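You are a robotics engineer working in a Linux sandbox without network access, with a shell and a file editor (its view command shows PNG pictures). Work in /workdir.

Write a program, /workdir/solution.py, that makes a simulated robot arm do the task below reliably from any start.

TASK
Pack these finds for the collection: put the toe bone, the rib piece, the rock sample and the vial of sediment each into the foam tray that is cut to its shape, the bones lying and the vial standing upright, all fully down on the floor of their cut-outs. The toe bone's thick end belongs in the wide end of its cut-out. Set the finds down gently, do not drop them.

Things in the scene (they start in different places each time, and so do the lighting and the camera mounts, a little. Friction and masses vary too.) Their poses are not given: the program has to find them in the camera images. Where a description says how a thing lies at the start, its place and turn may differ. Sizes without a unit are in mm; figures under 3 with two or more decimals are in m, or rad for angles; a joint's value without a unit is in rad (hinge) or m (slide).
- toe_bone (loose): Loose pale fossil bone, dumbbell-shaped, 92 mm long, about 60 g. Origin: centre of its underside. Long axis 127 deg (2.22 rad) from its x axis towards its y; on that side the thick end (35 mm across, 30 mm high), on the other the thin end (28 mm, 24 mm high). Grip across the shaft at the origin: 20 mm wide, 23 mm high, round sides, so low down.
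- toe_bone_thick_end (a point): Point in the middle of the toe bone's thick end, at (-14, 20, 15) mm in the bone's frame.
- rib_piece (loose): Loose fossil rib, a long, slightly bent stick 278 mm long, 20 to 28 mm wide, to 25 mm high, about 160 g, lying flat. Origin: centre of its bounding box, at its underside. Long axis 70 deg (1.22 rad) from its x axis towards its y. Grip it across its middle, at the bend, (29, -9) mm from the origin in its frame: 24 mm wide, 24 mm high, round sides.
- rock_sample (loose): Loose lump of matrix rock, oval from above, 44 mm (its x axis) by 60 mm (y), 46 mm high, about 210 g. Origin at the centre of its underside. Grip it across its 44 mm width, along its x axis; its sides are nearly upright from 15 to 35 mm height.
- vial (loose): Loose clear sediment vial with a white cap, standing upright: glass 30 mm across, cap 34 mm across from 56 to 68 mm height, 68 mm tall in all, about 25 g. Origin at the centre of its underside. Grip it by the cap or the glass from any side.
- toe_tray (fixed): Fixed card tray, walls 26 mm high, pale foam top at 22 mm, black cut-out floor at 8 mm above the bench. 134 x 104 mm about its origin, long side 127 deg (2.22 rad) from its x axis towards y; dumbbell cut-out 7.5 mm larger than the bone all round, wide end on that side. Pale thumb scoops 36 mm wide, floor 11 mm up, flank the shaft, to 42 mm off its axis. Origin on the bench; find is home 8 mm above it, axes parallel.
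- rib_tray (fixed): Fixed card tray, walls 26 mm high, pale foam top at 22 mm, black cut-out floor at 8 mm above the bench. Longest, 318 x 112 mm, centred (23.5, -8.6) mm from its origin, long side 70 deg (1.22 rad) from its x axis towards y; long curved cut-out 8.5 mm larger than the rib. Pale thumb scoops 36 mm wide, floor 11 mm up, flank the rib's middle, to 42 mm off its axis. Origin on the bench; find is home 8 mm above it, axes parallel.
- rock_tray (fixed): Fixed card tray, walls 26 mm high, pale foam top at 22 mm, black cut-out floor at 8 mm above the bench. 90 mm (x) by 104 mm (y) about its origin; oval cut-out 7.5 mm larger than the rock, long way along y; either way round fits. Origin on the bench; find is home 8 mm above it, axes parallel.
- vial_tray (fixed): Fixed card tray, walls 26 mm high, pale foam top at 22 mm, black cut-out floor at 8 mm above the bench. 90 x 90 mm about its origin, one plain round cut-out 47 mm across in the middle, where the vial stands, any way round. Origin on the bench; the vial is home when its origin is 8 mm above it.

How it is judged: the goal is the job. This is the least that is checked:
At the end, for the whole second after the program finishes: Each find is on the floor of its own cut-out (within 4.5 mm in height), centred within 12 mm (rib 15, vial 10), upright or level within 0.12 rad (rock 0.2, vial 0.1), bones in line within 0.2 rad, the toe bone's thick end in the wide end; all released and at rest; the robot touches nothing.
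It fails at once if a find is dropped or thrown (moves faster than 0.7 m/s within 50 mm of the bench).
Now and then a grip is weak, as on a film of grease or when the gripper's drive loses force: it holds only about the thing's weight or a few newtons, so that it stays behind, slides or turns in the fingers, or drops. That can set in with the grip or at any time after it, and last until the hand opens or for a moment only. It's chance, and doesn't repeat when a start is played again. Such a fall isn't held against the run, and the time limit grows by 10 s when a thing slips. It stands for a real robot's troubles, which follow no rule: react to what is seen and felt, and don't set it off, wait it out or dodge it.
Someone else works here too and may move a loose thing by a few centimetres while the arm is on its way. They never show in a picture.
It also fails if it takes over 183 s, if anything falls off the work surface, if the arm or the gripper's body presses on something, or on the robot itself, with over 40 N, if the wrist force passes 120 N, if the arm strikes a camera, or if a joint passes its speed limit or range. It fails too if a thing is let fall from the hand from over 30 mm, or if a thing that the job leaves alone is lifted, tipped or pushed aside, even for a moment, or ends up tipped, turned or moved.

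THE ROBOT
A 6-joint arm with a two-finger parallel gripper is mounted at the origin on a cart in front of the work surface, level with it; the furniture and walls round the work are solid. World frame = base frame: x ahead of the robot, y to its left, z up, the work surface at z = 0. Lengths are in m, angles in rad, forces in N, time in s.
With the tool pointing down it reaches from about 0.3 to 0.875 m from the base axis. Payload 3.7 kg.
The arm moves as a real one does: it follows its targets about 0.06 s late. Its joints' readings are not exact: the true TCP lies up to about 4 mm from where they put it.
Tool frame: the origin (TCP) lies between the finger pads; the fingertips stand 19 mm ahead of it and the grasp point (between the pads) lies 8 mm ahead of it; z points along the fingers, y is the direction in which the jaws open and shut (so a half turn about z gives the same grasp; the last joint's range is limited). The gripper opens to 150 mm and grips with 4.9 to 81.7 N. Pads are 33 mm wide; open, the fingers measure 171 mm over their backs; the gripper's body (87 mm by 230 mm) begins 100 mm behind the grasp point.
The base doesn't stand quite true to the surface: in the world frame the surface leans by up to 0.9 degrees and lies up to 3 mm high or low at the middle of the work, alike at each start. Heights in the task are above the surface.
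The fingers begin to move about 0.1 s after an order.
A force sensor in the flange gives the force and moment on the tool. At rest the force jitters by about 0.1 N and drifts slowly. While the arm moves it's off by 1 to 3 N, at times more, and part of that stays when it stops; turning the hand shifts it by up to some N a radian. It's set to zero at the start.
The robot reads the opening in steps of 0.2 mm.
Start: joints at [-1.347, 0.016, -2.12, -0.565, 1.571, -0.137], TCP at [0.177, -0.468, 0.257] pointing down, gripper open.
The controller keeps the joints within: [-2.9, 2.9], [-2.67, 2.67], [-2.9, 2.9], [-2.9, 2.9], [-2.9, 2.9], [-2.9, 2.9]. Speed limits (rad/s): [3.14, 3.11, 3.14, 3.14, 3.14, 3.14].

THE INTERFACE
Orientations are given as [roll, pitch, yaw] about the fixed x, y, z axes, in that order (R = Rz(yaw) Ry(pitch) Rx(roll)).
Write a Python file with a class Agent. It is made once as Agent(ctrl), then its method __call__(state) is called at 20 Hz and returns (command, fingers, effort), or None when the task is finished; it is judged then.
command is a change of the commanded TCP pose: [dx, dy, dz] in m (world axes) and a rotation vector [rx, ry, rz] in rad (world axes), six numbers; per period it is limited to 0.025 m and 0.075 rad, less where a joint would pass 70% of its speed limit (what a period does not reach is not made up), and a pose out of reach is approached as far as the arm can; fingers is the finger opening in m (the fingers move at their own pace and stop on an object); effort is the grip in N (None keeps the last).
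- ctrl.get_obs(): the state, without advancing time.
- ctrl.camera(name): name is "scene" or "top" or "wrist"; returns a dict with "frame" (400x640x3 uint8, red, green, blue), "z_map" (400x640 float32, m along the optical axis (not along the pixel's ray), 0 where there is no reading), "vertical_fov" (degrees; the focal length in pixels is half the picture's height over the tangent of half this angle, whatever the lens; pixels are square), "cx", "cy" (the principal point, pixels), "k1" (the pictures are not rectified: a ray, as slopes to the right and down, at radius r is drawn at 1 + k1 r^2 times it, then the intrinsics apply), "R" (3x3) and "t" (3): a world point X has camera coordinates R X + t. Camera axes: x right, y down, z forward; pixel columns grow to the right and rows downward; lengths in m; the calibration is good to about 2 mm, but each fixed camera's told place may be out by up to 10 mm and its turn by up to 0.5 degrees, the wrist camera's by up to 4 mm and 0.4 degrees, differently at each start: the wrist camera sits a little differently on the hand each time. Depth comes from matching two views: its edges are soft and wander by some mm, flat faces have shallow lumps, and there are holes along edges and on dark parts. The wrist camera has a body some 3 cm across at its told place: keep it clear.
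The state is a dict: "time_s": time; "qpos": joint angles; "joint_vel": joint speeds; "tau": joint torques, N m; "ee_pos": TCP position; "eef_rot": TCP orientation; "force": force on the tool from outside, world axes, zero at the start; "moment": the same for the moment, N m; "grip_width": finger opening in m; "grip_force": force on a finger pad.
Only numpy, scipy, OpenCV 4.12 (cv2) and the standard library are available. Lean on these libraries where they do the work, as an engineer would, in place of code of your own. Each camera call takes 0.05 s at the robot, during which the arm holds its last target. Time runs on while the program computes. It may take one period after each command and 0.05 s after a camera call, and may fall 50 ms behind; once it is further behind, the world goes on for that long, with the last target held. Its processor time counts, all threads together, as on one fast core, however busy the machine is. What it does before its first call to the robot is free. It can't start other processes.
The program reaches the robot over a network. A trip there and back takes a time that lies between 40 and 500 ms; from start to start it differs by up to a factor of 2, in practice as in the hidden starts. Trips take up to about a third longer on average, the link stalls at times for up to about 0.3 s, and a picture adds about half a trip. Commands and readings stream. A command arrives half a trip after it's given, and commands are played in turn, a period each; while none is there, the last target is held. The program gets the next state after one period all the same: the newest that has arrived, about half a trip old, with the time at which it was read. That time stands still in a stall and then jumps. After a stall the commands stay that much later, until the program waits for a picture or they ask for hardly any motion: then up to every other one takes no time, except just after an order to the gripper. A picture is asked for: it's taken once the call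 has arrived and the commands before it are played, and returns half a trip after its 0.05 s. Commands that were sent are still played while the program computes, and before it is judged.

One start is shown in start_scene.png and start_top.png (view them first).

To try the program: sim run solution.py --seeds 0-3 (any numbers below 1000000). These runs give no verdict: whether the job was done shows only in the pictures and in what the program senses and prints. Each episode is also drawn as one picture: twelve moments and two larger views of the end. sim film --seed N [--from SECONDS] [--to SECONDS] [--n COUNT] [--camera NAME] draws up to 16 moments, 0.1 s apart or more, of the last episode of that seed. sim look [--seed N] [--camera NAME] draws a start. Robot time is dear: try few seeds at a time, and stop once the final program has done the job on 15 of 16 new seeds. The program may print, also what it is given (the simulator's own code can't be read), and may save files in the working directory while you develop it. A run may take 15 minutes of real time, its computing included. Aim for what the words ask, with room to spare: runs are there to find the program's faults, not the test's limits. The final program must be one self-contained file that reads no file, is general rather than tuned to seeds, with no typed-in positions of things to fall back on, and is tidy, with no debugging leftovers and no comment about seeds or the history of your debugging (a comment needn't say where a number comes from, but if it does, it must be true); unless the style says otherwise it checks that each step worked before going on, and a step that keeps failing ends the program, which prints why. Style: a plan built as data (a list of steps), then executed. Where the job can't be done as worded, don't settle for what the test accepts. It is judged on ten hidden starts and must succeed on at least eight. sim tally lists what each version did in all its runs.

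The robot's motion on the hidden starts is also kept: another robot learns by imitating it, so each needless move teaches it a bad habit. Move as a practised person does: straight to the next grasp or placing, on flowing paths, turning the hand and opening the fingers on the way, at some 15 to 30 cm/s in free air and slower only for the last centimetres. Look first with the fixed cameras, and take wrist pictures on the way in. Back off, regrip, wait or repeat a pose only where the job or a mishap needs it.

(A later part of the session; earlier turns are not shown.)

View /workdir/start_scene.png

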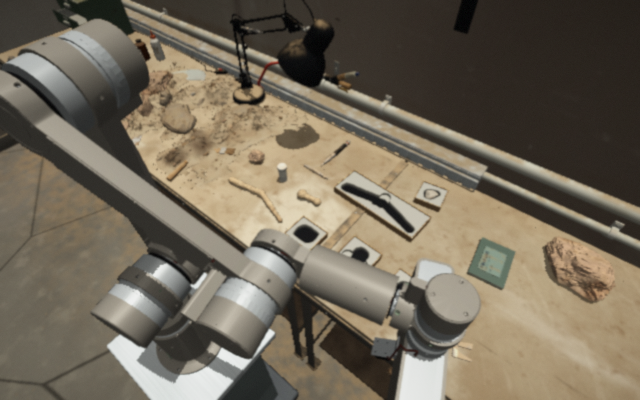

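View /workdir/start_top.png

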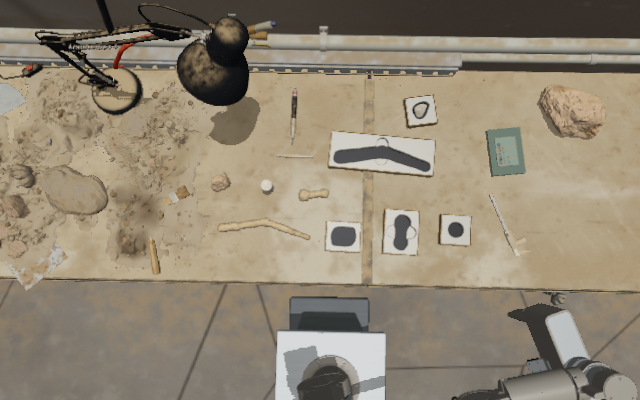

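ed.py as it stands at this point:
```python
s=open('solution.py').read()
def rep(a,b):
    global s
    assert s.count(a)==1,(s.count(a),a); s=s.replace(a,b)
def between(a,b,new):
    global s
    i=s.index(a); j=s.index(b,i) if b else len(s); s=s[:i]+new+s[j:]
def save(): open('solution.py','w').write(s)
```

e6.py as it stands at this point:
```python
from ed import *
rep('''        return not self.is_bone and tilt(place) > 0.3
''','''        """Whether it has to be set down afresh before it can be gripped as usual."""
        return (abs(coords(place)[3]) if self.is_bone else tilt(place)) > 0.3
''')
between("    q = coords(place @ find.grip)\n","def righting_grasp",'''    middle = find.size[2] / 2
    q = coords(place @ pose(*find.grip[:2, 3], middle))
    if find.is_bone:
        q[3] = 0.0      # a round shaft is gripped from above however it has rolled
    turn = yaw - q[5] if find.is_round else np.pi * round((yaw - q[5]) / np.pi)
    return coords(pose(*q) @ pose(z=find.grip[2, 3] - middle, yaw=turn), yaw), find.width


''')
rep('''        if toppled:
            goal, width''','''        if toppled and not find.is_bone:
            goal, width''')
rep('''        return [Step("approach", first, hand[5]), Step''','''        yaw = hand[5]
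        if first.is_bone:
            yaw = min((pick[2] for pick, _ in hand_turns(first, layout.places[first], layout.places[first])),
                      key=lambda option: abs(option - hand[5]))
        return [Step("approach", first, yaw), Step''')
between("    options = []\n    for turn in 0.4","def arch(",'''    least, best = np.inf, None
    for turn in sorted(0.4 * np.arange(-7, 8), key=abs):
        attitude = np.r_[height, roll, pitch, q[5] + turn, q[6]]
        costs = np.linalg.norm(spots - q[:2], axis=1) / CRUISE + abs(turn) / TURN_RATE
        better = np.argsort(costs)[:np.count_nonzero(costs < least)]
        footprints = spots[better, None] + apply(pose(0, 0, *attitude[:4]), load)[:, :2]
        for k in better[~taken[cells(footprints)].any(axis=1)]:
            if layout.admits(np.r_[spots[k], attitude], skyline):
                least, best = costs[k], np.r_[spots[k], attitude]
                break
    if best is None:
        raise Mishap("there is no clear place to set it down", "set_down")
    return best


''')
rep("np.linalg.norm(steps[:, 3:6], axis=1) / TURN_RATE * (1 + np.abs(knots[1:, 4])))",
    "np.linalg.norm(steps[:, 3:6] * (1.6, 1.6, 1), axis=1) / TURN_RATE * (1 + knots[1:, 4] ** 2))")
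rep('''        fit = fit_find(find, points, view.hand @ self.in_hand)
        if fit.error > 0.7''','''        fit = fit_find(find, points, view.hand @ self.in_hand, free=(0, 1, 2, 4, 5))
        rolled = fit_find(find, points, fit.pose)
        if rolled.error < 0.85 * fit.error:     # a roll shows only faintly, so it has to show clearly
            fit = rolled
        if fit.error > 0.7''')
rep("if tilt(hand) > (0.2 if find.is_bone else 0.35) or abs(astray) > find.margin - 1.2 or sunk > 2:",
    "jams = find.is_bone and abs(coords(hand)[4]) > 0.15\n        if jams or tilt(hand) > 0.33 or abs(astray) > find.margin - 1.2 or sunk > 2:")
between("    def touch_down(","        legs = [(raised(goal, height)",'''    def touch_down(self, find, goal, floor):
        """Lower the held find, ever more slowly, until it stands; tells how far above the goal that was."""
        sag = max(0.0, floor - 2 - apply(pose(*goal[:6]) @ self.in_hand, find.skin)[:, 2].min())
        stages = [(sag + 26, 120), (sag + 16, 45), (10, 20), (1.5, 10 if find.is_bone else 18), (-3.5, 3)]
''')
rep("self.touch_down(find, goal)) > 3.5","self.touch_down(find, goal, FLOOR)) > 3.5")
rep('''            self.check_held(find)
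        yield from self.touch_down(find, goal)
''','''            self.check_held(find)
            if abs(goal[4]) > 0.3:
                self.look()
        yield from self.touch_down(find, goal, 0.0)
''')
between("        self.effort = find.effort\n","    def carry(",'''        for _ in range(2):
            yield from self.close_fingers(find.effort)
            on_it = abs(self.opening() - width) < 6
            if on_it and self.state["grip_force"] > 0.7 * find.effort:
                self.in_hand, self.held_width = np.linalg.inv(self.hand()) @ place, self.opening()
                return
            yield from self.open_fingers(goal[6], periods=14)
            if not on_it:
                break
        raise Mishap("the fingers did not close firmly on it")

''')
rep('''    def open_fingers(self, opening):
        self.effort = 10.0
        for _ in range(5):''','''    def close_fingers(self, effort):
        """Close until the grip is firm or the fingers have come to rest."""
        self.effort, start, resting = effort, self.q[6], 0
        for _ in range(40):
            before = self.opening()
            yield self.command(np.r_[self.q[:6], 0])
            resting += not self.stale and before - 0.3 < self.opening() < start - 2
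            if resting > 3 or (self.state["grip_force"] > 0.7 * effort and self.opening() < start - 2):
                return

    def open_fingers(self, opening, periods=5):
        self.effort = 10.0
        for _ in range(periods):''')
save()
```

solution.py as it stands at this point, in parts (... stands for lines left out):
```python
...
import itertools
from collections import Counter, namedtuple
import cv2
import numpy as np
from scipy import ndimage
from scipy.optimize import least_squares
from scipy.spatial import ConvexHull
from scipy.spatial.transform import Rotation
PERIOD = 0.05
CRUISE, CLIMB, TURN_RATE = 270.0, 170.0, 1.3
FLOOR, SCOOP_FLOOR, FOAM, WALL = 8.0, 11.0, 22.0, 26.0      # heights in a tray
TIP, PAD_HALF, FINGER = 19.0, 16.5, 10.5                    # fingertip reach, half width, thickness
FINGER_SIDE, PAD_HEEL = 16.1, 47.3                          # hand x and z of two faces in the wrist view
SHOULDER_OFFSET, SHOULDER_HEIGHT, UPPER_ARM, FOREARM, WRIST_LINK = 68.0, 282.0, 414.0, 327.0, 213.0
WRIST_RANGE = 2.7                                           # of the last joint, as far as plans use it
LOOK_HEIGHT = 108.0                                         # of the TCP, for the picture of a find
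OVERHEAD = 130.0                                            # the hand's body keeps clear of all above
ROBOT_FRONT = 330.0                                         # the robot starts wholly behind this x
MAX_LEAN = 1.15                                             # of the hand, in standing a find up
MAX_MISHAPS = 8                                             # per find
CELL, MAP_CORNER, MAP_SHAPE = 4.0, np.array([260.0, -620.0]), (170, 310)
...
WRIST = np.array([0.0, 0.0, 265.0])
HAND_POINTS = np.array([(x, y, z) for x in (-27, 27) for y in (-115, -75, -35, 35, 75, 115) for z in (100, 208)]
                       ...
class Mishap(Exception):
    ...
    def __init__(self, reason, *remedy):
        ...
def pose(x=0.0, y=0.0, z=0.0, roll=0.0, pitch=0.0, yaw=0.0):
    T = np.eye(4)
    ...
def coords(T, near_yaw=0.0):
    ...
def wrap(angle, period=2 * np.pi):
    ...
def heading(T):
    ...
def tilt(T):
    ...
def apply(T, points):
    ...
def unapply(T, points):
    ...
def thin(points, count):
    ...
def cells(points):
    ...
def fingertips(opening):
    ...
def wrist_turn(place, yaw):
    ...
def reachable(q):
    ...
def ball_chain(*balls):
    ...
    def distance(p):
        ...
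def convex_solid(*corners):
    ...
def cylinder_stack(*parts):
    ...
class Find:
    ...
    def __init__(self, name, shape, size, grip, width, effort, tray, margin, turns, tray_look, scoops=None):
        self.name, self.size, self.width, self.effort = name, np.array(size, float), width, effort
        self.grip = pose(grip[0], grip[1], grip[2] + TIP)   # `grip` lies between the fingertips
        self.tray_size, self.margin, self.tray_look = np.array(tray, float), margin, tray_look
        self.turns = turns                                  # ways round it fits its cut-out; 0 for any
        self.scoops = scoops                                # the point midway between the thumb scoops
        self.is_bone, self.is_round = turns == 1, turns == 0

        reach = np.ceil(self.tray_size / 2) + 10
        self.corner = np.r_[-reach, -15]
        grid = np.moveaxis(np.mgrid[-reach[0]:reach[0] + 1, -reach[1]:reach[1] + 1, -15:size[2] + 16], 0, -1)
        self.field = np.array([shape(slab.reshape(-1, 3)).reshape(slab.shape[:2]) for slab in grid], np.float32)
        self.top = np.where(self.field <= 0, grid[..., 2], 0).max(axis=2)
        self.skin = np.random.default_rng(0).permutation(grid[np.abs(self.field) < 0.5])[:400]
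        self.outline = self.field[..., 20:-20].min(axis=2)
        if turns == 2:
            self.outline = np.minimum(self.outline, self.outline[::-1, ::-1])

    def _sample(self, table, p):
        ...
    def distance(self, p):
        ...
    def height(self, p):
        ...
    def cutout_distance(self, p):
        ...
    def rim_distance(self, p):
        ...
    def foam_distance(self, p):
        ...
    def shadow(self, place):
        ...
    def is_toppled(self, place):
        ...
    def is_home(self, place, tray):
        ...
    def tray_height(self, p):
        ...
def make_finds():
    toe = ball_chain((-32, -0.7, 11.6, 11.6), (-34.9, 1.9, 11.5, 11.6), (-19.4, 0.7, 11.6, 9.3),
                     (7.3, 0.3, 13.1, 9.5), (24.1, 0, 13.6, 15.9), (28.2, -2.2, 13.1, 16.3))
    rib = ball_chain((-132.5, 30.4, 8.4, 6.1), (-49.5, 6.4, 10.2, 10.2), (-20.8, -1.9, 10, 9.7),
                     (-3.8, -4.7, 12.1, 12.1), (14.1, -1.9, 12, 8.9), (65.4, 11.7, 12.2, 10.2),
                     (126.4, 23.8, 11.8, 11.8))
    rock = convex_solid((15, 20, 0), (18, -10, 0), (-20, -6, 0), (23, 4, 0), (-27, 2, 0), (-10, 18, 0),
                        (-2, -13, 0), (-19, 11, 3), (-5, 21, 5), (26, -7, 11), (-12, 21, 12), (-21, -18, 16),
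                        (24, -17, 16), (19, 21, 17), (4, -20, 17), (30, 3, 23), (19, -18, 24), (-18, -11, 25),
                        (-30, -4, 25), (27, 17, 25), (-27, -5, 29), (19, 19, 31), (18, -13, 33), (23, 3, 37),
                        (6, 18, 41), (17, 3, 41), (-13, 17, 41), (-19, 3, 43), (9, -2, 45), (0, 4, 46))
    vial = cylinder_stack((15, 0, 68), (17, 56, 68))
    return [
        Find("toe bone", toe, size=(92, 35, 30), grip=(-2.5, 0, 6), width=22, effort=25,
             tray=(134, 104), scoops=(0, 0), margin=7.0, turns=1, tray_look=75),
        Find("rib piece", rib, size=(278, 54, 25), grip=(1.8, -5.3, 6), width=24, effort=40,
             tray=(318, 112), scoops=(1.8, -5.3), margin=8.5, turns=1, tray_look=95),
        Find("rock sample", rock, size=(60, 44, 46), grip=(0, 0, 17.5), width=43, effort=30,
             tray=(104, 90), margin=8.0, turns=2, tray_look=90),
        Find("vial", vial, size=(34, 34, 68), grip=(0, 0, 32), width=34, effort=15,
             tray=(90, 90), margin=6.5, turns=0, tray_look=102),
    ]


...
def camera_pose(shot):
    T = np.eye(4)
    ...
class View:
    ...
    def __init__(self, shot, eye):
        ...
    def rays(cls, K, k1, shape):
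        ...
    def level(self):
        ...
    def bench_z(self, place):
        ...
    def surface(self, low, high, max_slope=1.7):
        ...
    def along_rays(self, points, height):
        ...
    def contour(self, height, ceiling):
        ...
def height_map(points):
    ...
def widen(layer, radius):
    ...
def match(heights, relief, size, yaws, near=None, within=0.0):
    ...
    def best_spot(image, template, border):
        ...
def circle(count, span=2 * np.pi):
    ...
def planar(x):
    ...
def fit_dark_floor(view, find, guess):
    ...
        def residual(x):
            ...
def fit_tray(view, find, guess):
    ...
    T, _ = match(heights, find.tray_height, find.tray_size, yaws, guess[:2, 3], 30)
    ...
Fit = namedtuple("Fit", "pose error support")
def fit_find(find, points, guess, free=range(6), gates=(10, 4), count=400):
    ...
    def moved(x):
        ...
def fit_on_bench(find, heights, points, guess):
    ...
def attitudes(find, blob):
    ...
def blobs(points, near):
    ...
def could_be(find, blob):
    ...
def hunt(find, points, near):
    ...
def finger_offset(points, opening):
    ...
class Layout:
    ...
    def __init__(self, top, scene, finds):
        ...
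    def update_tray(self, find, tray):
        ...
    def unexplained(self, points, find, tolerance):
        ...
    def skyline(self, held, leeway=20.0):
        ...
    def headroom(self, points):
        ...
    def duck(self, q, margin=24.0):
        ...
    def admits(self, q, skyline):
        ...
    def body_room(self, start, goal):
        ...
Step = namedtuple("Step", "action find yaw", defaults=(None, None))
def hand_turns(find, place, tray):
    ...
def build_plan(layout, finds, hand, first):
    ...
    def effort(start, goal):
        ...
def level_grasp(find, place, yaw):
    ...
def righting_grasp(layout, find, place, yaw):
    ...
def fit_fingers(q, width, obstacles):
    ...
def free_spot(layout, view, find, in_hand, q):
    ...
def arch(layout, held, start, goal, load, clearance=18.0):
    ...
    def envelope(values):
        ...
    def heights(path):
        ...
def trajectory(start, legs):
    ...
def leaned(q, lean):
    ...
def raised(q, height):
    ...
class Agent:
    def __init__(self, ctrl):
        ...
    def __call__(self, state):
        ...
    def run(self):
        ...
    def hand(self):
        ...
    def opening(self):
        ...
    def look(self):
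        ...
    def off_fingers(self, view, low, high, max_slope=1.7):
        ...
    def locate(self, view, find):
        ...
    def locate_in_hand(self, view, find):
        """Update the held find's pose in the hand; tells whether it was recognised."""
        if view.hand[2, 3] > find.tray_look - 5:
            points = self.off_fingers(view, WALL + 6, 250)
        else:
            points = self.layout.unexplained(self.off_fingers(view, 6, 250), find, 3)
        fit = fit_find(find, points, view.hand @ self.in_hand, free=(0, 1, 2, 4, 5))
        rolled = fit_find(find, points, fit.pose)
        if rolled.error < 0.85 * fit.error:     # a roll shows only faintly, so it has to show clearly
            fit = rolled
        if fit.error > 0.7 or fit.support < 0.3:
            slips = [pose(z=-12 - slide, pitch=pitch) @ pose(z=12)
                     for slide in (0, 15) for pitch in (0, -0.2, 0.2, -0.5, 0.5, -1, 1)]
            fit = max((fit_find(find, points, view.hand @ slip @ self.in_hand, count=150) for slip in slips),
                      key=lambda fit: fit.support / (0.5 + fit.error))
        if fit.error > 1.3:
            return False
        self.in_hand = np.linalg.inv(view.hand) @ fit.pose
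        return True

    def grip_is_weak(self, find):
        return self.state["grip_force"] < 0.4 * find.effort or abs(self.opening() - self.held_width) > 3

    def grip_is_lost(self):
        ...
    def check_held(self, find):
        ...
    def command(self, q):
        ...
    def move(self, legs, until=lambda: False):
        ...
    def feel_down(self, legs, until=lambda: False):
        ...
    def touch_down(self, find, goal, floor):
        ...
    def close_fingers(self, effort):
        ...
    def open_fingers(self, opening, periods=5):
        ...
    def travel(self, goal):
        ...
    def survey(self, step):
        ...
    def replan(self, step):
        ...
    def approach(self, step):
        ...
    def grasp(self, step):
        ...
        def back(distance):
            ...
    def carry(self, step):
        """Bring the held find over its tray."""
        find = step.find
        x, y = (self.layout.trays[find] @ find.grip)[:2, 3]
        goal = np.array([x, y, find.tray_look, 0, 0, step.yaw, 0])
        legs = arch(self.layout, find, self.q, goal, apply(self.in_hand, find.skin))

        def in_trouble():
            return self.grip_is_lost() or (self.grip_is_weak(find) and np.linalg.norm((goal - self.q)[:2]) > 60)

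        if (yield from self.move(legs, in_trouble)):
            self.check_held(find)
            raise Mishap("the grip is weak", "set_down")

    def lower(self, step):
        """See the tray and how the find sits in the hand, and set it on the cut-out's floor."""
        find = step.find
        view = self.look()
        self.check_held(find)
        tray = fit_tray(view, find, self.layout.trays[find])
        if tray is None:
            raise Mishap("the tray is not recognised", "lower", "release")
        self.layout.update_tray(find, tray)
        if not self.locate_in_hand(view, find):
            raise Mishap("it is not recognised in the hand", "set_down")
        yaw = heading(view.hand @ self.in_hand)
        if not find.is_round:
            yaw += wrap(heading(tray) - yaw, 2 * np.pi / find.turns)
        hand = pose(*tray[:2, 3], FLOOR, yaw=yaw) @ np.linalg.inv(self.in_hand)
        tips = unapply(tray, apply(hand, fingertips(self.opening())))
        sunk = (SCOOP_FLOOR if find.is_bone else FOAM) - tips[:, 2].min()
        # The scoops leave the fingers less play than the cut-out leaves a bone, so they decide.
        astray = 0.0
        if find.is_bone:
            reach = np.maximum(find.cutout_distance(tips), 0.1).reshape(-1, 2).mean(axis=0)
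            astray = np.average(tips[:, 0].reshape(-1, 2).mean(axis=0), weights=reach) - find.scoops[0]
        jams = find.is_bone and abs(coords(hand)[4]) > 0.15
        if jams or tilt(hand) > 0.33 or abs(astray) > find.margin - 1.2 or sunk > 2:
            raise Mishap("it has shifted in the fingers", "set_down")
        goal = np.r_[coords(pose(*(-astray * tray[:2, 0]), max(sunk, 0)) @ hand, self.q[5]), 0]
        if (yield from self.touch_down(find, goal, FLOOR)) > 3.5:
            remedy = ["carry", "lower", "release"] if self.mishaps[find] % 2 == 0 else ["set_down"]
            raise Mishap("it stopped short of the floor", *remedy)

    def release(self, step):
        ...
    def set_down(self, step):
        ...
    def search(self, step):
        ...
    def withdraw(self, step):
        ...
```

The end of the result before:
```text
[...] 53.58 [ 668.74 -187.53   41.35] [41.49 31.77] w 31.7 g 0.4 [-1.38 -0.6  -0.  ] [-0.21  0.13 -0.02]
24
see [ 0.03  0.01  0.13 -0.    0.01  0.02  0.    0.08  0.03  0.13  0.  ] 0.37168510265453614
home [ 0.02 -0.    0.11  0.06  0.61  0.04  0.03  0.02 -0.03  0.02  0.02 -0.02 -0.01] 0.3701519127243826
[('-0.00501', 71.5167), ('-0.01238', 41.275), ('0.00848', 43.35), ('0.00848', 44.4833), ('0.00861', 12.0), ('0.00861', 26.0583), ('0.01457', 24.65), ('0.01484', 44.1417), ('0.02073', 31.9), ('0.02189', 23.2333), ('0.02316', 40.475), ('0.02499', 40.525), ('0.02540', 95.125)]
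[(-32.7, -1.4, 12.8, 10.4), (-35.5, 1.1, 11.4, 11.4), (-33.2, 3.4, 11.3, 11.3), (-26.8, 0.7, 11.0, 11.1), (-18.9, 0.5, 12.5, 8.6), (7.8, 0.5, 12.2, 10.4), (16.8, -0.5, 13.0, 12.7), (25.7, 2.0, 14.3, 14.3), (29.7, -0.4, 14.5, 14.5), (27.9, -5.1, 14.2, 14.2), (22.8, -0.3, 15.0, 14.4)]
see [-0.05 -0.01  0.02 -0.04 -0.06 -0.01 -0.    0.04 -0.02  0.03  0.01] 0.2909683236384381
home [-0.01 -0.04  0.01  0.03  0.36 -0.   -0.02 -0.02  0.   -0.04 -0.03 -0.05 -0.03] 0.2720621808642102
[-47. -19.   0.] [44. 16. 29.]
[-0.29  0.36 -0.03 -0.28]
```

```bash
cd /workdir; cat > e11.py <<'E'
from ed import *
between("    toe = ball_chain(","    rib = ball_chain",'''    toe = ball_chain((-32.4, -1.7, 12.8, 10.4), (-35.2, 0.8, 11.4, 11.4), (-32.9, 3.1, 11.3, 11.3),
                     (-26.5, 0.4, 11, 11.1), (-18.6, 0.2, 12.5, 8.6), (8.1, 0.2, 12.2, 10.4), (17.1, -0.8, 13, 12.7),
                     (26, 1.7, 14.3, 14.3), (30, -0.7, 14.5, 14.5), (28.2, -5.4, 14.2, 14.2), (23.1, -0.6, 15, 14.4))
''')
between("        fit = fit_find(find, points, view.hand @ self.in_hand, free=","        if fit.error > 0.7 or","        fit = fit_find(find, points, view.hand @ self.in_hand)\n")
rep("self.grip = pose(grip[0], grip[1], grip[2] + TIP)   # `grip` lies between the fingertips","self.grip = grip @ pose(z=TIP)                      # `grip` lies between the fingertips")
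rep("grip=(-2.5, 0, 6)","grip=pose(-2.5, 0, 6)");rep("grip=(1.8, -5.3, 6)","grip=pose(1.5, -5.3, 6, yaw=0.035)");rep("grip=(0, 0, 17.5)","grip=pose(z=17.5)");rep("grip=(0, 0, 32)","grip=pose(z=32)")
rep("< 0.4 * find.effort","< 0.6 * find.effort")
between("        legs = arch(self.layout, find, self.q, goal, apply","    def lower(",'''
        def way():
            return arch(self.layout, find, self.q, goal, apply(self.in_hand, find.skin))

        def in_trouble():
            return self.grip_is_lost() or (self.grip_is_weak(find) and np.linalg.norm((goal - self.q)[:2]) > 60)

        while (yield from self.move(way(), in_trouble)):
            self.check_held(find)
            if self.grip_is_weak(find) or not self.locate_in_hand(self.look(), find) or tilt(self.in_hand) > 0.3:
                raise Mishap("the grip is weak", "set_down")

''')
save()
E
python3 e11.py; sed -n '1,55p;455,760p' solution.py
```

```bash
cd /workdir; sleep 1; sed -n '760,1200p' solution.py; awk 'length>120{print FILENAME": "FNR}' solution.py
```

```text
"""Pack the toe bone, the rib piece, the rock sample and the vial into their foam trays.

The fixed cameras give a rough layout, from which a plan (a list of steps) is built. Wrist
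pictures on the way in sharpen each grasp and placing. Every step checks its own outcome; after
a mishap the rest of the plan is rebuilt.

Lengths are in mm, angles in rad. Poses are 4x4 matrices in the bench frame: the base frame,
tilted so that z is normal to the bench. A find's frame has its origin on the underside, x along
the find and y across the grip; at home it is its tray's frame raised by FLOOR. The hand frame
is the tool frame turned half round about x, so that its z points up.
"""
import itertools
from collections import Counter, namedtuple

import cv2
import numpy as np
from scipy import ndimage
from scipy.optimize import least_squares
from scipy.spatial import ConvexHull
from scipy.spatial.transform import Rotation

PERIOD = 0.05
CRUISE, CLIMB, TURN_RATE = 270.0, 170.0, 1.3
FLOOR, SCOOP_FLOOR, FOAM, WALL = 8.0, 11.0, 22.0, 26.0      # heights in a tray
TIP, PAD_HALF, FINGER = 19.0, 16.5, 10.5                    # fingertip reach, half width, thickness
FINGER_SIDE, PAD_HEEL = 16.1, 47.3                          # hand x and z of two faces in the wrist view
SHOULDER_OFFSET, SHOULDER_HEIGHT, UPPER_ARM, FOREARM, WRIST_LINK = 68.0, 282.0, 414.0, 327.0, 213.0
WRIST_RANGE = 2.7                                           # of the last joint, as far as plans use it
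LOOK_HEIGHT = 108.0                                         # of the TCP, for the picture of a find
OVERHEAD = 130.0                                            # the hand's body keeps clear of all above
ROBOT_FRONT = 330.0                                         # the robot starts wholly behind this x
MAX_LEAN = 1.15                                             # of the hand, in standing a find up
MAX_MISHAPS = 8                                             # per find
CELL, MAP_CORNER, MAP_SHAPE = 4.0, np.array([260.0, -620.0]), (170, 310)

# Points round the gripper's body, the wrist camera and the wrist, in the hand frame.
WRIST = np.array([0.0, 0.0, 265.0])
HAND_POINTS = np.array([(x, y, z) for x in (-27, 27) for y in (-115, -75, -35, 35, 75, 115) for z in (100, 208)]
                       + [(0, -115, 208), (0, 115, 208), (-60, 0, 100), (93, -24, 200), (85, -40, 200), (85, -8, 200),
                          (93, -24, 170)] + [(x, y, z) for x in (-25, 25) for y in (-25, 25) for z in (265, 325)], float)


class Mishap(Exception):
    """A step did not work out; `remedy` names the steps to take before the find is tried again."""

    def __init__(self, reason, *remedy):
        super().__init__(reason)
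        self.remedy = remedy


# ---------------------------------------------------------------------------------- geometry

def pose(x=0.0, y=0.0, z=0.0, roll=0.0, pitch=0.0, yaw=0.0):
    T = np.eye(4)
    T[:3, :3] = Rotation.from_euler("xyz", [roll, pitch, yaw]).as_matrix()
        hidden = max(0.0, find.size[0] - np.ptp(along)) / 2
        poses = [T @ pose(x) for T in lying for x in (-hidden, 0, hidden)]
    elif find.is_round:
        poses = [T @ pose(pitch=pitch) for T in lying for pitch in (0.7, np.pi / 2)]
        poses.append(pose(*centre[:2], blob[:, 2].max() - find.size[2] / 2))
    else:
        poses = [lying[0] @ pose(0, 0, 0, roll, pitch, yaw) for yaw in circle(8)
                 for roll, pitch in [(roll, 0) for roll in circle(4)] + [(0, np.pi / 2), (0, -np.pi / 2)]]
    return [T @ pose(*-find.skin.mean(axis=0)) for T in poses]


def blobs(points, near):
    """Groups of points that hang together, the nearest first."""
    labels = ndimage.label(height_map(points) > 0, np.ones((3, 3)))[0][cells(points)]
    groups = [points[labels == k] for k in np.flatnonzero(np.bincount(labels) > 60)]
    return sorted(groups, key=lambda blob: np.linalg.norm(blob[:, :2].mean(axis=0) - near))


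def could_be(find, blob):
    length = max(cv2.minAreaRect(blob[:, :2].astype(np.float32))[1])
    return 0.4 * find.size[0] < length < find.size.max() + 30 and blob[:, 2].max() > 17


def hunt(find, points, near):
    """The pose of a find that lies any way among these points, or None."""
    found = []
    for blob in [blob for blob in blobs(points, near) if could_be(find, blob)][:3]:
        rough = [fit_find(find, blob, T, gates=(np.inf,), count=120) for T in attitudes(find, blob)]
        for start in sorted(rough, key=lambda fit: fit.error)[:4]:
            fit = fit_find(find, points, start.pose)
            plausible = fit.support > 0.42 and apply(fit.pose, find.skin)[:, 2].min() > -6
            if plausible and start.error < 1.8 and fit.error < 1.2:
                found.append(fit)
    return min(found, key=lambda fit: fit.error + 0.05 * tilt(fit.pose)).pose if found else None


def finger_offset(points, opening):
    """How far the wrist camera misplaces the open fingers, given its points in the hand frame."""
    x, y, z = points[(np.abs(points[:, 0]) < 25) & (points[:, 2] > -5) & (points[:, 2] < 80)].T
    pads = [np.median(y[(np.abs(side * y - opening / 2) < 7) & (np.abs(x) < 8) & (z < 35)]) for side in (-1, 1)]
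    behind_pad = np.abs(y - np.mean(pads)) - opening / 2
    side = np.median(x[(np.abs(behind_pad - 6) < 2) & (x > 8)])
    heel = np.median(z[(np.abs(behind_pad - 1.5) < 0.7) & (np.abs(x) < 8) & (np.abs(z - PAD_HEEL) < 8)])
    return np.clip(np.nan_to_num([side - FINGER_SIDE, np.mean(pads), heel - PAD_HEEL]), -6, 6)


class Layout:
    """What is known about the places of things."""

    def __init__(self, top, scene, finds):
        heights = height_map(top.surface(-15, OVERHEAD, np.inf))
        self.trays, self.places = {}, {}
        self.clutter = cv2.medianBlur(heights, 3)
        self.offset = None          # from the top camera's idea of a place to the wrist camera's
        grid = np.c_[MAP_CORNER + CELL * np.indices(MAP_SHAPE).reshape(2, -1).T, np.zeros(heights.size)]
        in_reach = np.linalg.norm(grid, axis=1).reshape(MAP_SHAPE) < 780
        self.workspace = ndimage.binary_erosion(ndimage.binary_closing(heights != 0, iterations=3), iterations=6)
        self.workspace &= in_reach
        for find in finds:
            count = int(np.clip(find.size[0] / 4, 20, 60))
            tray, tray_cost = match(heights, find.tray_height, find.tray_size, circle(max(20, count // 2), np.pi))
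            place, cost = match(heights, find.height, find.size, circle(1 if find.is_round else count))
            if tray_cost > 0.3 or cost > 0.5:
                raise Mishap(f"the {find.name} or its tray is not to be seen")
            self.trays[find], self.places[find] = fit_dark_floor(top, find, tray), place
            self.clutter[find.cutout_distance(unapply(place, grid)).reshape(MAP_SHAPE) < 5] = 0
        tall = np.vstack([view.surface(OVERHEAD, 600, 6) for view in (top, scene)])
        tall = tall[tall[:, 0] > ROBOT_FRONT]
        overhead = ndimage.binary_opening(ndimage.binary_closing(height_map(tall) > 0))
        self.room = CELL * ndimage.distance_transform_edt(~overhead)
        lowest = np.full(MAP_SHAPE, np.inf)
        np.minimum.at(lowest, cells(tall), tall[:, 2])
        self.ceiling = -widen(np.where(overhead, -lowest, -np.inf), 36) - 15     # undersides are not seen

    def update_tray(self, find, tray):
        """Take a tray's pose from the wrist camera. The first one corrects the whole layout."""
        if self.offset is None:
            self.offset = (tray - self.trays[find])[:2, 3]
            for poses in (self.trays, self.places):
                poses.update({other: pose(*self.offset) @ T for other, T in poses.items()})
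            self.clutter, self.room, self.ceiling, self.workspace = (
                ndimage.shift(layer, self.offset / CELL, order=0, mode="nearest")
                for layer in (self.clutter, self.room, self.ceiling, self.workspace))
        self.trays[find] = tray

    def unexplained(self, points, find, tolerance):
        """The points that lie on neither the bench, a tray nor another find."""
        points = points[points[:, 2] > tolerance + 3]
        for other, tray in self.trays.items():
            p = unapply(tray, points)
            rim = other.rim_distance(p)
            top = np.select([rim > tolerance, rim > -2 * tolerance, other.foam_distance(p) < tolerance],
                            [0, WALL, FOAM], SCOOP_FLOOR)
            points = points[p[:, 2] > top + tolerance]
            if other is not find:
                points = points[other.distance(unapply(self.places[other], points)) > tolerance]
        return points

    def skyline(self, held, leeway=20.0):
        """Height map of what a move has to clear, with twice the leeway round the loose finds."""
        loose = np.zeros_like(self.clutter)
        for find, place in self.places.items():
            if find is not held:
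                skin = apply(place, find.skin)
                np.maximum.at(loose, cells(skin), skin[:, 2])
        return np.maximum(widen(self.clutter, leeway), widen(loose, 2 * leeway))

    def headroom(self, points):
        """Least distance from the points to anything overhead."""
        index = cells(points)
        return np.hypot(self.room[index], np.maximum(self.ceiling[index] - points[..., 2], 0)).min(axis=-1)

    def duck(self, q, margin=24.0):
        """The least lean about the fingertips, as a rotation vector, that keeps the hand clear of things overhead."""
        hand = pose(*q[:6])
        points, tips = apply(hand, HAND_POINTS), apply(hand, np.array([0, 0, -TIP]))
        if self.headroom(points) >= margin:
            return np.zeros(3)
        away_x, away_y = (self.room[cells(q[:2] + step)] - self.room[cells(q[:2] - step)] for step in 24 * np.eye(2))
        leans = np.outer(np.linspace(0, 0.45, 16), [-away_y, away_x, 0]) / max(np.hypot(away_x, away_y), 1)
        rooms = [self.headroom(tips + Rotation.from_rotvec(lean).apply(points - tips)) for lean in leans]
        return leans[np.argmax(np.minimum(rooms, margin))]

    def admits(self, q, skyline):
        """Whether the hand, which may lean, has room at these coordinates and the arm can put it there."""
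        points = apply(pose(*q[:6]), HAND_POINTS)
        return reachable(q) and self.headroom(points) > 24 and np.all(points[:, 2] > skyline[cells(points)] + 10)

    def body_room(self, start, goal):
        """Least distance from the hand's body to anything tall on a move between two (x, y, yaw)."""
        x, y, yaw = np.linspace(start, goal, 9).T[..., None]
        u, v, _ = HAND_POINTS.T
        return self.room[cells(np.dstack([x + u * np.cos(yaw) - v * np.sin(yaw),
                                          y + u * np.sin(yaw) + v * np.cos(yaw)]))].min()


# ---------------------------------------------------------------------------------- planning

Step = namedtuple("Step", "action find yaw", defaults=(None, None))


def hand_turns(find, place, tray):
    """The (x, y, yaw) pairs, at the find and at its tray, with which the wrist can move it."""
    source, target = (place @ find.grip)[:2, 3], (tray @ find.grip)[:2, 3]
    if find.is_round:
        pairs = [(yaw, yaw) for yaw in circle(20) - np.pi]
    else:
        pairs = [(heading(place) + i * np.pi, heading(tray) + j * np.pi)
                 for i, j in itertools.product(range(-2, 3), repeat=2) if find.turns == 2 or (i - j) % 2 == 0]
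    return [((*source, a), (*target, b)) for a, b in pairs
            if max(abs(wrist_turn(source, a)), abs(wrist_turn(target, b))) < WRIST_RANGE]


def build_plan(layout, finds, hand, first):
    """Steps that pack the finds, in the order and with the hand turns that take the least time."""
    if first in finds and first.is_toppled(layout.places[first]):
        yaw = hand[5]
        if first.is_bone:
            yaw = min((pick[2] for pick, _ in hand_turns(first, layout.places[first], layout.places[first])),
                      key=lambda option: abs(option - hand[5]))
        return [Step("approach", first, yaw), Step("grasp", first), Step("set_down", first), Step("replan", first)]
    known = {}

    def effort(start, goal):
        if (start, goal) not in known:
            travel = np.hypot(goal[0] - start[0], goal[1] - start[1]) / CRUISE
            turn = abs(goal[2] - start[2]) / TURN_RATE
            crowding = max(0.0, 50 - layout.body_room(start, goal)) / 10
            known[start, goal] = max(travel, turn) + 0.2 * turn + crowding ** 2
        return known[start, goal]

    options = {find: hand_turns(find, layout.places[find], layout.trays[find]) for find in finds}
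    tours = []
    for order in itertools.permutations(finds):
        if first in order[1:]:
            continue
        partial = [(0.0, tuple(hand[[0, 1, 5]]), [])]
        for find in order:
            partial = [min(((cost + effort(at, pick) + effort(pick, put), put, jobs + [(find, pick[2], put[2])])
                            for cost, at, jobs in partial), key=lambda tour: tour[0])
                       for pick, put in options[find]]
        tours += partial
    if not tours:
        raise Mishap("the wrist cannot turn far enough")
    plan = []
    for find, pick_yaw, put_yaw in min(tours, key=lambda tour: tour[0])[2]:
        plan += [Step("approach", find, pick_yaw), Step("grasp", find), Step("carry", find, put_yaw),
                 Step("lower", find), Step("release", find)]
    return plan + [Step("withdraw")]


def level_grasp(find, place, yaw):
    """Hand coordinates for a find's usual grip, the nearer way round to a yaw."""
    middle = find.size[2] / 2
    q = coords(place @ pose(*find.grip[:2, 3], middle))
    if find.is_bone:
        q[3] = np.clip(q[3] / 2, -0.15, 0.15)   # with more roll one finger would pass over the shaft
    turn = yaw - q[5] if find.is_round else np.pi * round((yaw - q[5]) / np.pi)
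    return coords(pose(*q) @ pose(z=find.grip[2, 3] - middle, yaw=turn), yaw), find.width


def righting_grasp(layout, find, place, yaw):
    """Hand coordinates for a toppled find: the hand leans towards its top, to lean back in standing it up."""
    bearing = np.arctan2(place[1, 2], place[0, 2])
    centre = apply(place, np.array([0, 0, find.size[2] - 22]))
    across = unapply(pose(*centre, yaw=bearing), apply(place, find.skin))[:, 1]
    skyline = layout.skyline(find, 8)
    for lean in np.linspace(min(0.75, tilt(place) / 2), np.clip(tilt(place) - MAX_LEAN - 0.1, 0, 0.35), 5):
        hand = pose(*centre, 0, lean, bearing) @ pose(0, (across.min() + across.max()) / 2, TIP - 7)
        options = [coords(hand @ pose(yaw=turn), yaw) + 2 * np.pi * k * np.eye(6)[5]
                   for turn in (0, np.pi) for k in (-1, 0, 1)]
        for q in sorted(options, key=lambda q: abs(q[5] - yaw)):
            if layout.admits(q, skyline):
                return q, np.ptp(across)
    raise Mishap("there is no room for the hand to stand it up")


def fit_fingers(q, width, obstacles):
    """A grasp with the opening that lets the fingers furthest down, and as high as they have to stay."""
    hand = pose(*q)
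    x, y, z = unapply(hand, obstacles).T
    options = []
    for opening in width + np.array([18, 12, 8]):
        under = (np.abs(x) < PAD_HALF) & (np.abs(np.abs(y) - (opening + FINGER) / 2) < FINGER / 2 + 1.5)
        lowest = apply(hand, fingertips(opening))[:, 2].min()
        highest = np.sort(np.r_[np.full(5, -np.inf), z[under]])[-5]
        options.append((round(max(0.0, highest + TIP + 1.5, (3 - lowest) / hand[2, 2])), opening))
    lift, opening = min(options, key=lambda option: option[0])
    return np.r_[coords(hand @ pose(z=lift), q[5]), opening]


def free_spot(layout, view, find, in_hand, q):
    """Hand coordinates that set the held find down, as upright as can be, on the nearest clear bench."""
    x, y, up = in_hand[:3, 2]
    roll = np.clip(np.arcsin(y), -0.3, 0.3)
    if find.is_bone:    # the bench levels a bone that hangs by one end
        pitch, shaft = 0.0, np.r_[find.grip[:2, 3], find.size[2] / 2]
        height = shaft[2] - apply(pose(roll=roll) @ in_hand, shaft)[2]
    else:
        pitch = np.clip(-np.arctan2(x, up), -MAX_LEAN, MAX_LEAN)
        height = -apply(pose(roll=roll, pitch=pitch) @ in_hand, find.skin)[:, 2].min()
    tips = fingertips(find.width + 25)
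    height = max(height, 1.5 - apply(pose(roll=roll, pitch=pitch), tips)[:, 2].min())
    load = np.vstack([apply(in_hand, find.skin[:100]), tips])

    seen = view.surface(-5, WALL)
    seen = seen[find.distance(unapply(view.hand @ in_hand, seen)) > 8]
    skyline = layout.skyline(find, 8)
    taken = ~layout.workspace | (widen(skyline, 8) > 8) | (widen(cv2.medianBlur(height_map(seen), 3), 12) > 2.2)
    spots = q[:2] + 12.0 * np.mgrid[-30:31, -30:31].reshape(2, -1).T
    least, best = np.inf, None
    for turn in sorted(0.4 * np.arange(-7, 8), key=abs):
        attitude = np.r_[height, roll, pitch, q[5] + turn, q[6]]
        costs = np.linalg.norm(spots - q[:2], axis=1) / CRUISE + abs(turn) / TURN_RATE
        better = np.argsort(costs)[:np.count_nonzero(costs < least)]
        footprints = spots[better, None] + apply(pose(0, 0, *attitude[:4]), load)[:, :2]
        for k in better[~taken[cells(footprints)].any(axis=1)]:
            goal = np.r_[spots[k], attitude]
            if layout.admits(goal, skyline) and all(reachable(raised(way, 30)) for way in np.linspace(q, goal, 6)[2:]):
                least, best = costs[k], goal
                break
    if best is None:
        raise Mishap("there is no clear place to set it down", "set_down")
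    return best


def arch(layout, held, start, goal, load, clearance=18.0):
    """Legs (coordinates, speed) of an arch on which `load`, points in the hand frame, clears the skyline.

    The hand leans away from things overhead where it has to.
    """
    skyline = layout.skyline(held)
    share = np.linspace(0, 1, 25)
    path = np.linspace(start, goal, len(share))

    def envelope(values):
        crest = np.sort(ConvexHull(np.r_[np.c_[share, values], [(0, -1e3), (1, -1e3)]]).vertices)[:-2]
        return np.interp(share, share[crest], values[crest])

    def heights(path):
        loads = np.array([apply(pose(q[0], q[1], 0, *q[3:6]), load) for q in path])
        needed = (skyline[cells(loads)] - loads[..., 2]).max(axis=1) + clearance
        bulge = min(15.0, 0.05 * np.linalg.norm((goal - start)[:2])) * np.sqrt(4 * share * (1 - share))
        return envelope(np.maximum(needed, np.linspace(start[2], goal[2], len(share)))) + bulge

    path[:, 2] = heights(path)
    leans = np.array([layout.duck(q) for q in path])
    angles = np.linalg.norm(leans, axis=1)
    if angles.any():
        steepest = leans[angles.argmax()] / angles.max()
        angles = ndimage.grey_dilation(angles, structure=-0.03 * np.abs(np.arange(-15, 16)), mode="nearest")
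        path = np.array([leaned(q, angle * steepest) for q, angle in zip(path, angles)])
        path[:, 2] = heights(path)
        goal = leaned(goal, angles[-1] * steepest)
    path[0, 2] = max(start[2], path[0, 2] - clearance / 2)
    return [(path[0], CLIMB)] + [(q, CRUISE) for q in path[1:]] + [(goal, CLIMB)]


def trajectory(start, legs):
    """One set of coordinates per period along the legs, with corners and speed changes smoothed."""
    knots = np.array([start] + [q for q, _ in legs])
    steps = np.diff(knots, axis=0)
    spans = np.maximum(np.linalg.norm(steps[:, :3], axis=1) / [speed for _, speed in legs],
                       np.linalg.norm(steps[:, 3:6] * (1.6, 1.6, 1), axis=1) / TURN_RATE * (1 + knots[1:, 4] ** 2))
    times = np.r_[0, np.cumsum(spans + 1e-6)]
    window = np.hanning(11)[1:-1]
```

```text
    window = np.hanning(11)[1:-1]
    ticks = PERIOD * np.arange(-3, np.ceil(times[-1] / PERIOD) + 5)
    path = np.column_stack([np.interp(ticks, times, column) for column in knots.T])
    return ndimage.convolve1d(path, window / window.sum(), axis=0, mode="nearest")


def leaned(q, lean):
    hand = pose(*q[:6]) @ pose(z=-TIP)
    hand[:3, :3] = Rotation.from_rotvec(lean).as_matrix() @ hand[:3, :3]
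    return np.r_[coords(hand @ pose(z=TIP), q[5]), q[6:]]


def raised(q, height):
    return q + height * np.eye(7)[2]


# --------------------------------------------------------------------------------- execution

class Agent:
    def __init__(self, ctrl):
        self.ctrl = ctrl
        self.finds = make_finds()
        self.packed = set()
        self.plan = [Step("survey"), Step("replan")]
        self.state, self.stale = None, 0
        self.bench = np.eye(4)      # the bench frame in the world
        self.mount = self.told_mount = None
        self.layout = None
        self.q = self.rest = None   # commanded x, y, z, roll, pitch, yaw and opening: now and at the start
        self.effort = 20.0
        self.in_hand, self.held_width = None, 0.0
        self.mishaps = Counter()
        self.program = self.run()

    def __call__(self, state):
        self.stale = self.stale + 1 if self.state and state["time_s"] == self.state["time_s"] else 0
        self.state = state
        return next(self.program, None)

    def run(self):
        while self.plan:
            step = self.plan.pop(0)
            try:
                yield from getattr(self, step.action)(step) or ()
            except Mishap as mishap:
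                subject = f" ({step.find.name})" if step.find else ""
                print(f"{self.state['time_s']:.1f} s, {step.action}{subject}: {mishap}")
                self.mishaps[step.find] += 1
                if step.find is None or self.mishaps[step.find] > MAX_MISHAPS:
                    print(f"Stopped, as {step.action}{subject} does not succeed.")
                    return
                self.plan = [Step(action, step.find, self.q[5]) for action in (*mishap.remedy, "replan")]
        print("All four finds are packed.")

    # Sensing

    def hand(self):
        """The hand's pose as the joints report it."""
        tool = pose(*(1000 * np.asarray(self.state["ee_pos"])), *self.state["eef_rot"])
        return np.linalg.inv(self.bench) @ tool @ pose(roll=np.pi)

    def opening(self):
        return 1000 * self.state["grip_width"]

    def look(self):
        """Take a wrist picture. The bench frame's height and the hand's coordinates are reset by it."""
        shot = self.ctrl.camera("wrist")
        self.state = self.ctrl.get_obs()
        hand = camera_pose(shot) @ np.linalg.inv(self.told_mount)
        view = View(shot, np.linalg.inv(self.bench) @ hand @ self.mount).level()
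        self.bench = self.bench @ pose(z=view.bench_z(self.q))
        view.hand = np.linalg.inv(self.bench) @ hand
        self.q[:6] = coords(self.hand(), self.q[5])
        return view

    def off_fingers(self, view, low, high, max_slope=1.7):
        """The surface in a wrist view that is not the hand's own."""
        points = view.surface(low, high, max_slope)
        x, y, z = unapply(view.hand, points).T
        behind_pad = np.abs(y) - self.opening() / 2
        on_finger = (np.abs(x) < PAD_HALF + 4) & (z > -TIP - 4) & (behind_pad > -2) & (behind_pad < FINGER + 5)
        return points[~on_finger & (z < 70)]

    def locate(self, view, find):
        """The pose of a loose find in a wrist view, or None."""
        layout = self.layout
        points, heights = self.off_fingers(view, 6, 110), height_map(view.surface(-5, 80, 4))
        place = fit_on_bench(find, heights, points, layout.places[find])
        if place is not None and self.mishaps[find]:
            freed = fit_find(find, points, place, gates=(4, 4, 4)).pose
            return freed if find.is_toppled(freed) else place
        if place is not None:
            return place
        for other in self.finds:
            tray = fit_tray(view, other, layout.trays[other])
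            if tray is not None:
                layout.update_tray(other, tray)
        for other in set(self.finds) - self.packed - {find}:
            place = fit_on_bench(other, heights, points, layout.places[other])
            if place is not None:
                layout.places[other] = place
        return hunt(find, layout.unexplained(points, find, 3), layout.places[find][:2, 3])

    def locate_in_hand(self, view, find):
        """Update the held find's pose in the hand; tells whether it was recognised."""
        if view.hand[2, 3] > find.tray_look - 5:
            points = self.off_fingers(view, WALL + 6, 250)
        else:
            points = self.layout.unexplained(self.off_fingers(view, 6, 250), find, 3)
        fit = fit_find(find, points, view.hand @ self.in_hand)
        if fit.error > 0.7 or fit.support < 0.3:
            slips = [pose(z=-12 - slide, pitch=pitch) @ pose(z=12)
                     for slide in (0, 15) for pitch in (0, -0.2, 0.2, -0.5, 0.5, -1, 1)]
            fit = max((fit_find(find, points, view.hand @ slip @ self.in_hand, count=150) for slip in slips),
                      key=lambda fit: fit.support / (0.5 + fit.error))
        if fit.error > 1.3:
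            return False
        self.in_hand = np.linalg.inv(view.hand) @ fit.pose
        return True

    def grip_is_weak(self, find):
        return self.state["grip_force"] < 0.6 * find.effort or abs(self.opening() - self.held_width) > 3

    def grip_is_lost(self):
        return self.opening() < self.held_width - 10

    def check_held(self, find):
        """If the find has left the fingers, note where, and doubt the finds it may have hit."""
        if self.grip_is_lost():
            last = self.hand() @ self.in_hand
            self.layout.places[find] = pose(*last[:2, 3], yaw=heading(last))
            self.packed -= {other for other in self.packed if np.linalg.norm(
                (self.layout.places[other] - last)[:2, 3]) < (find.size[0] + other.size[1]) / 2 + 50}
            raise Mishap("it slipped out of the fingers")

    # Moving

    def command(self, q):
        before, after = self.bench @ pose(*self.q[:6]), self.bench @ pose(*q[:6])
        self.q = q.copy()
        turn = Rotation.from_matrix(after[:3, :3] @ before[:3, :3].T).as_rotvec()
        return np.r_[(after - before)[:3, 3] / 1000, turn], q[6] / 1000, self.effort

    def move(self, legs, until=lambda: False):
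        """Follow the legs; tells whether `until` cut the move short."""
        velocity = np.zeros(7)
        for q in trajectory(self.q, legs):
            if until():
                for share in (0.8, 0.55, 0.3, 0.1, 0):
                    yield self.command(self.q + share * velocity)
                return True
            velocity = q - self.q
            yield self.command(q)
        return False

    def feel_down(self, legs, until=lambda: False):
        """Follow the legs down until something pushes back; gives the hand's height there, or None.

        On the last, straight stretch the arm's sideways tracking error is trimmed out.
        """
        forces, sent, trim = [self.state["force"][2]], [], np.zeros(7)
        for q in trajectory(self.q, legs):
            while self.stale > 1 and self.q[2] - q[2] < 2:
                yield self.command(self.q)
            place = self.hand()[:3, 3]
            forces.append(self.state["force"][2])
            creeping = self.q[2] - q[2] < 0.3 and place[2] - q[2] < 6
            if forces[-1] - np.median(forces[-12:]) > (2.5 if creeping else 7) or until():
                yield self.command(raised(self.q, np.clip(place[2] - self.q[2], 0, 12)))
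                return place[2]
            if sent and place[2] < sent[0][2]:
                error = place - min(sent, key=lambda target: abs(target[2] - place[2]))
                trim[:2] += 0.3 * (np.clip(-error[:2], -2.5, 2.5) - trim[:2])
            if np.linalg.norm((q - legs[-1][0])[:2]) < 0.1:
                sent.append((q + trim)[:3])
            yield self.command(q + trim)
        return None

    def touch_down(self, find, goal, floor):
        """Lower the held find, ever more slowly, until it stands; tells how far above the goal that was."""
        sag = max(0.0, floor - 2 - apply(pose(*goal[:6]) @ self.in_hand, find.skin)[:, 2].min())
        stages = [(sag + 26, 120), (sag + 16, 45), (10, 20), (1.5, 10 if find.is_bone else 18), (-3.5, 3)]
        legs = [(raised(goal, height), speed) for height, speed in stages if goal[2] + height < self.q[2]]
        height = yield from self.feel_down(legs or [(goal, 3)], self.grip_is_lost)
        self.check_held(find)
        return (self.q[2] if height is None else height) - goal[2]

    def close_fingers(self, effort):
        """Close until the grip is firm or the fingers have come to rest."""
        self.effort, start, resting = effort, self.q[6], 0
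        for _ in range(40):
            before = self.opening()
            yield self.command(np.r_[self.q[:6], 0])
            resting += not self.stale and before - 0.3 < self.opening() < start - 2
            if resting > 3 or (self.state["grip_force"] > 0.7 * effort and self.opening() < start - 2):
                return

    def open_fingers(self, opening, periods=5):
        self.effort = 10.0
        for _ in range(periods):
            yield self.command(np.r_[self.q[:6], opening])

    def travel(self, goal):
        """Go to a place with the hand empty."""
        yield from self.move(arch(self.layout, None, self.q, goal, fingertips(goal[6])))

    # Steps

    def survey(self, step):
        """Find the bench's lean and the layout, and true the wrist camera on the fingers."""
        top, scene, wrist = (self.ctrl.camera(name) for name in ("top", "scene", "wrist"))
        top, scene = (View(shot, camera_pose(shot)).level() for shot in (top, scene))
        a, b, _ = (top.plane + scene.plane) / 2
        self.bench = pose(z=-a * (MAP_CORNER[0] + CELL * MAP_SHAPE[0] / 2), roll=b, pitch=-a)
        self.layout = Layout(top, scene, self.finds)
        self.told_mount = np.linalg.inv(self.bench @ self.hand()) @ camera_pose(wrist)
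        fingers = View(wrist, self.told_mount).surface(-TIP, 100, np.inf)
        self.mount = pose(*-finger_offset(fingers, self.opening())) @ self.told_mount
        self.q = np.r_[coords(self.hand()), self.opening()]
        self.rest = self.q.copy()

    def replan(self, step):
        left = [find for find in self.finds if find not in self.packed]
        self.plan = build_plan(self.layout, left, self.q, step.find)

    def approach(self, step):
        """Bring the open hand over a find."""
        find, place = step.find, self.layout.places[step.find]
        x, y, _ = apply(place, np.r_[find.grip[:2, 3], find.size[2] / 2])
        height = max(LOOK_HEIGHT, apply(place, find.skin)[:, 2].max() + TIP + 28)
        opening = 110 if find.is_toppled(place) else find.width + 32
        yield from self.travel(np.array([x, y, height, 0, 0, step.yaw, opening]))

    def grasp(self, step):
        """See exactly where the find lies, go down and close on it."""
        find, expected = step.find, self.layout.places[step.find]
        view = self.look()
        place = self.locate(view, find)
        if place is None:
            raise Mishap("it is not where it was", "search")
        self.layout.places[find] = place
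        if find.is_home(place, self.layout.trays[find]):
            self.packed.add(find)
            self.plan = [Step("replan")]
            return
        toppled = find.is_toppled(place)
        may_be_rolling = toppled and find.is_round
        moved = np.linalg.norm((place - expected)[:2, 3]) > (4 if may_be_rolling else 90)
        if moved or (find.is_toppled(expected) and not toppled):
            raise Mishap("it lies otherwise than planned")
        if toppled:
            self.plan = [Step("set_down", find), Step("replan", find)]
        if toppled and not find.is_bone:
            goal, width = righting_grasp(self.layout, find, place, self.q[5])
        else:
            goal, width = level_grasp(find, place, self.q[5])
            turned_round = find.is_bone and abs(wrap(heading(place) - heading(expected))) > 1
            if turned_round or abs(wrist_turn(goal, goal[5])) > WRIST_RANGE + 0.15:
                raise Mishap("it is turned otherwise than planned")
        goal = leaned(goal, self.layout.duck(goal, margin=5))
        around = self.off_fingers(view, 2, 90, 4)
        goal = fit_fingers(goal, width, around[find.cutout_distance(unapply(place, around)) > -2])

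        def back(distance):
            q = np.r_[coords(pose(*goal[:6]) @ pose(z=distance), goal[5]), goal[6]]
            return leaned(q, self.layout.duck(q)) if distance > 10 else q

        over = min(apply(place, find.skin)[:, 2].max() + TIP + 12, self.q[2] - 10) - goal[2]
        legs = [(back(over), CLIMB), (back(8), 110), (goal, 50)]
        if toppled or np.linalg.norm((goal - self.q)[:2]) > 30 or abs(goal[5] - self.q[5]) > 0.4:
            legs.insert(0, (back((self.q[2] - 8 - goal[2]) / np.cos(goal[4])), CLIMB))
        if (yield from self.feel_down(legs)) is not None:
            raise Mishap("the fingers met something on the way down")
        for _ in range(2):
            yield from self.close_fingers(find.effort)
            on_it = abs(self.opening() - width) < 6
            if on_it and self.state["grip_force"] > 0.7 * find.effort:
                self.in_hand, self.held_width = np.linalg.inv(self.hand()) @ place, self.opening()
                return
            yield from self.open_fingers(goal[6], periods=14)
            if not on_it:
                break
        raise Mishap("the fingers did not close firmly on it")

    def carry(self, step):
        """Bring the held find over its tray."""
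        find = step.find
        x, y = (self.layout.trays[find] @ find.grip)[:2, 3]
        goal = np.array([x, y, find.tray_look, 0, 0, step.yaw, 0])

        def way():
            return arch(self.layout, find, self.q, goal, apply(self.in_hand, find.skin))

        def in_trouble():
            return self.grip_is_lost() or (self.grip_is_weak(find) and np.linalg.norm((goal - self.q)[:2]) > 60)

        while (yield from self.move(way(), in_trouble)):
            self.check_held(find)
            if self.grip_is_weak(find) or not self.locate_in_hand(self.look(), find) or tilt(self.in_hand) > 0.3:
                raise Mishap("the grip is weak", "set_down")

    def lower(self, step):
        """See the tray and how the find sits in the hand, and set it on the cut-out's floor."""
        find = step.find
        view = self.look()
        self.check_held(find)
        tray = fit_tray(view, find, self.layout.trays[find])
        if tray is None:
            raise Mishap("the tray is not recognised", "lower", "release")
        self.layout.update_tray(find, tray)
        if not self.locate_in_hand(view, find):
            raise Mishap("it is not recognised in the hand", "set_down")
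        yaw = heading(view.hand @ self.in_hand)
        if not find.is_round:
            yaw += wrap(heading(tray) - yaw, 2 * np.pi / find.turns)
        hand = pose(*tray[:2, 3], FLOOR, yaw=yaw) @ np.linalg.inv(self.in_hand)
        tips = unapply(tray, apply(hand, fingertips(self.opening())))
        sunk = (SCOOP_FLOOR if find.is_bone else FOAM) - tips[:, 2].min()
        # The scoops leave the fingers less play than the cut-out leaves a bone, so they decide.
        astray = 0.0
        if find.is_bone:
            reach = np.maximum(find.cutout_distance(tips), 0.1).reshape(-1, 2).mean(axis=0)
            astray = np.average(tips[:, 0].reshape(-1, 2).mean(axis=0), weights=reach) - find.scoops[0]
        jams = find.is_bone and abs(coords(hand)[4]) > 0.15
        if jams or tilt(hand) > 0.33 or abs(astray) > find.margin - 1.2 or sunk > 2:
            raise Mishap("it has shifted in the fingers", "set_down")
        goal = np.r_[coords(pose(*(-astray * tray[:2, 0]), max(sunk, 0)) @ hand, self.q[5]), 0]
        if (yield from self.touch_down(find, goal, FLOOR)) > 3.5:
            remedy = ["carry", "lower", "release"] if self.mishaps[find] % 2 == 0 else ["set_down"]
            raise Mishap("it stopped short of the floor", *remedy)

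    def release(self, step):
        """Let go, and see that the find lies on the floor of its cut-out."""
        find, tray = step.find, self.layout.trays[step.find]
        gripped = self.opening()
        yield from self.open_fingers(gripped + (7 if find.is_bone else 12))
        view = self.look()
        points = self.off_fingers(view, FLOOR + 8, 100)
        fit = fit_find(find, points[find.cutout_distance(unapply(tray, points)) < -3], view.hand @ self.in_hand)
        self.layout.places[find] = fit.pose
        if self.opening() < gripped + 2:
            raise Mishap("the fingers have not come free")
        if fit.error > 1.0 or not find.is_home(fit.pose, tray):
            raise Mishap("it does not lie right in its cut-out")
        self.packed.add(find)

    def set_down(self, step):
        """Put the held find on the bench, upright, for a fresh grip."""
        find = step.find
        view = self.look()
        self.check_held(find)
        self.locate_in_hand(view, find)
        place = view.hand @ self.in_hand
        if place[2, 3] > 2 or tilt(place) > 0.1:
            goal = free_spot(self.layout, view, find, self.in_hand, self.q)
            if np.linalg.norm((goal - self.q)[:2]) > 5 or np.linalg.norm((goal - self.q)[3:6]) > 0.15:
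                load = np.vstack([apply(self.in_hand, find.skin), fingertips(self.opening())])
                yield from self.move(arch(self.layout, find, self.q, raised(goal, 25), load), self.grip_is_lost)
                self.check_held(find)
            if abs(goal[4]) > 0.3:
                self.look()
            yield from self.touch_down(find, goal, 0.0)
        place = self.hand() @ self.in_hand
        self.layout.places[find] = pose(*place[:2, 3], yaw=heading(place))
        yield from self.open_fingers(self.opening() + 16)

    def search(self, step):
        """Look for a lost find from higher up, then with the top camera, the arm out of its way."""
        find = step.find
        yield from self.travel(np.r_[self.q[:2], LOOK_HEIGHT + 70, 0, 0, self.q[5], 140])
        place = self.locate(self.look(), find)
        if place is None:
            yield from self.travel(self.rest)
            shot = self.ctrl.camera("top")
            offset = pose() if self.layout.offset is None else pose(*self.layout.offset)
            points = View(shot, offset @ np.linalg.inv(self.bench) @ camera_pose(shot)).level().surface(0, 100, np.inf)
            points = points[points[:, 2] > widen(self.layout.clutter, 4)[cells(points)] + 10]
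            new = blobs(self.layout.unexplained(points, find, 6), self.layout.places[find][:2, 3])
            place = next((pose(*blob[:, :2].mean(axis=0)) for blob in new if could_be(find, blob)), None)
        if place is None:
            raise Mishap("it is nowhere to be seen")
        self.layout.places[find] = place

    def withdraw(self, step):
        yield from self.move([(raised(self.q, max(0.0, LOOK_HEIGHT + 15 - self.q[2])), CLIMB)])
solution.py: 40
```

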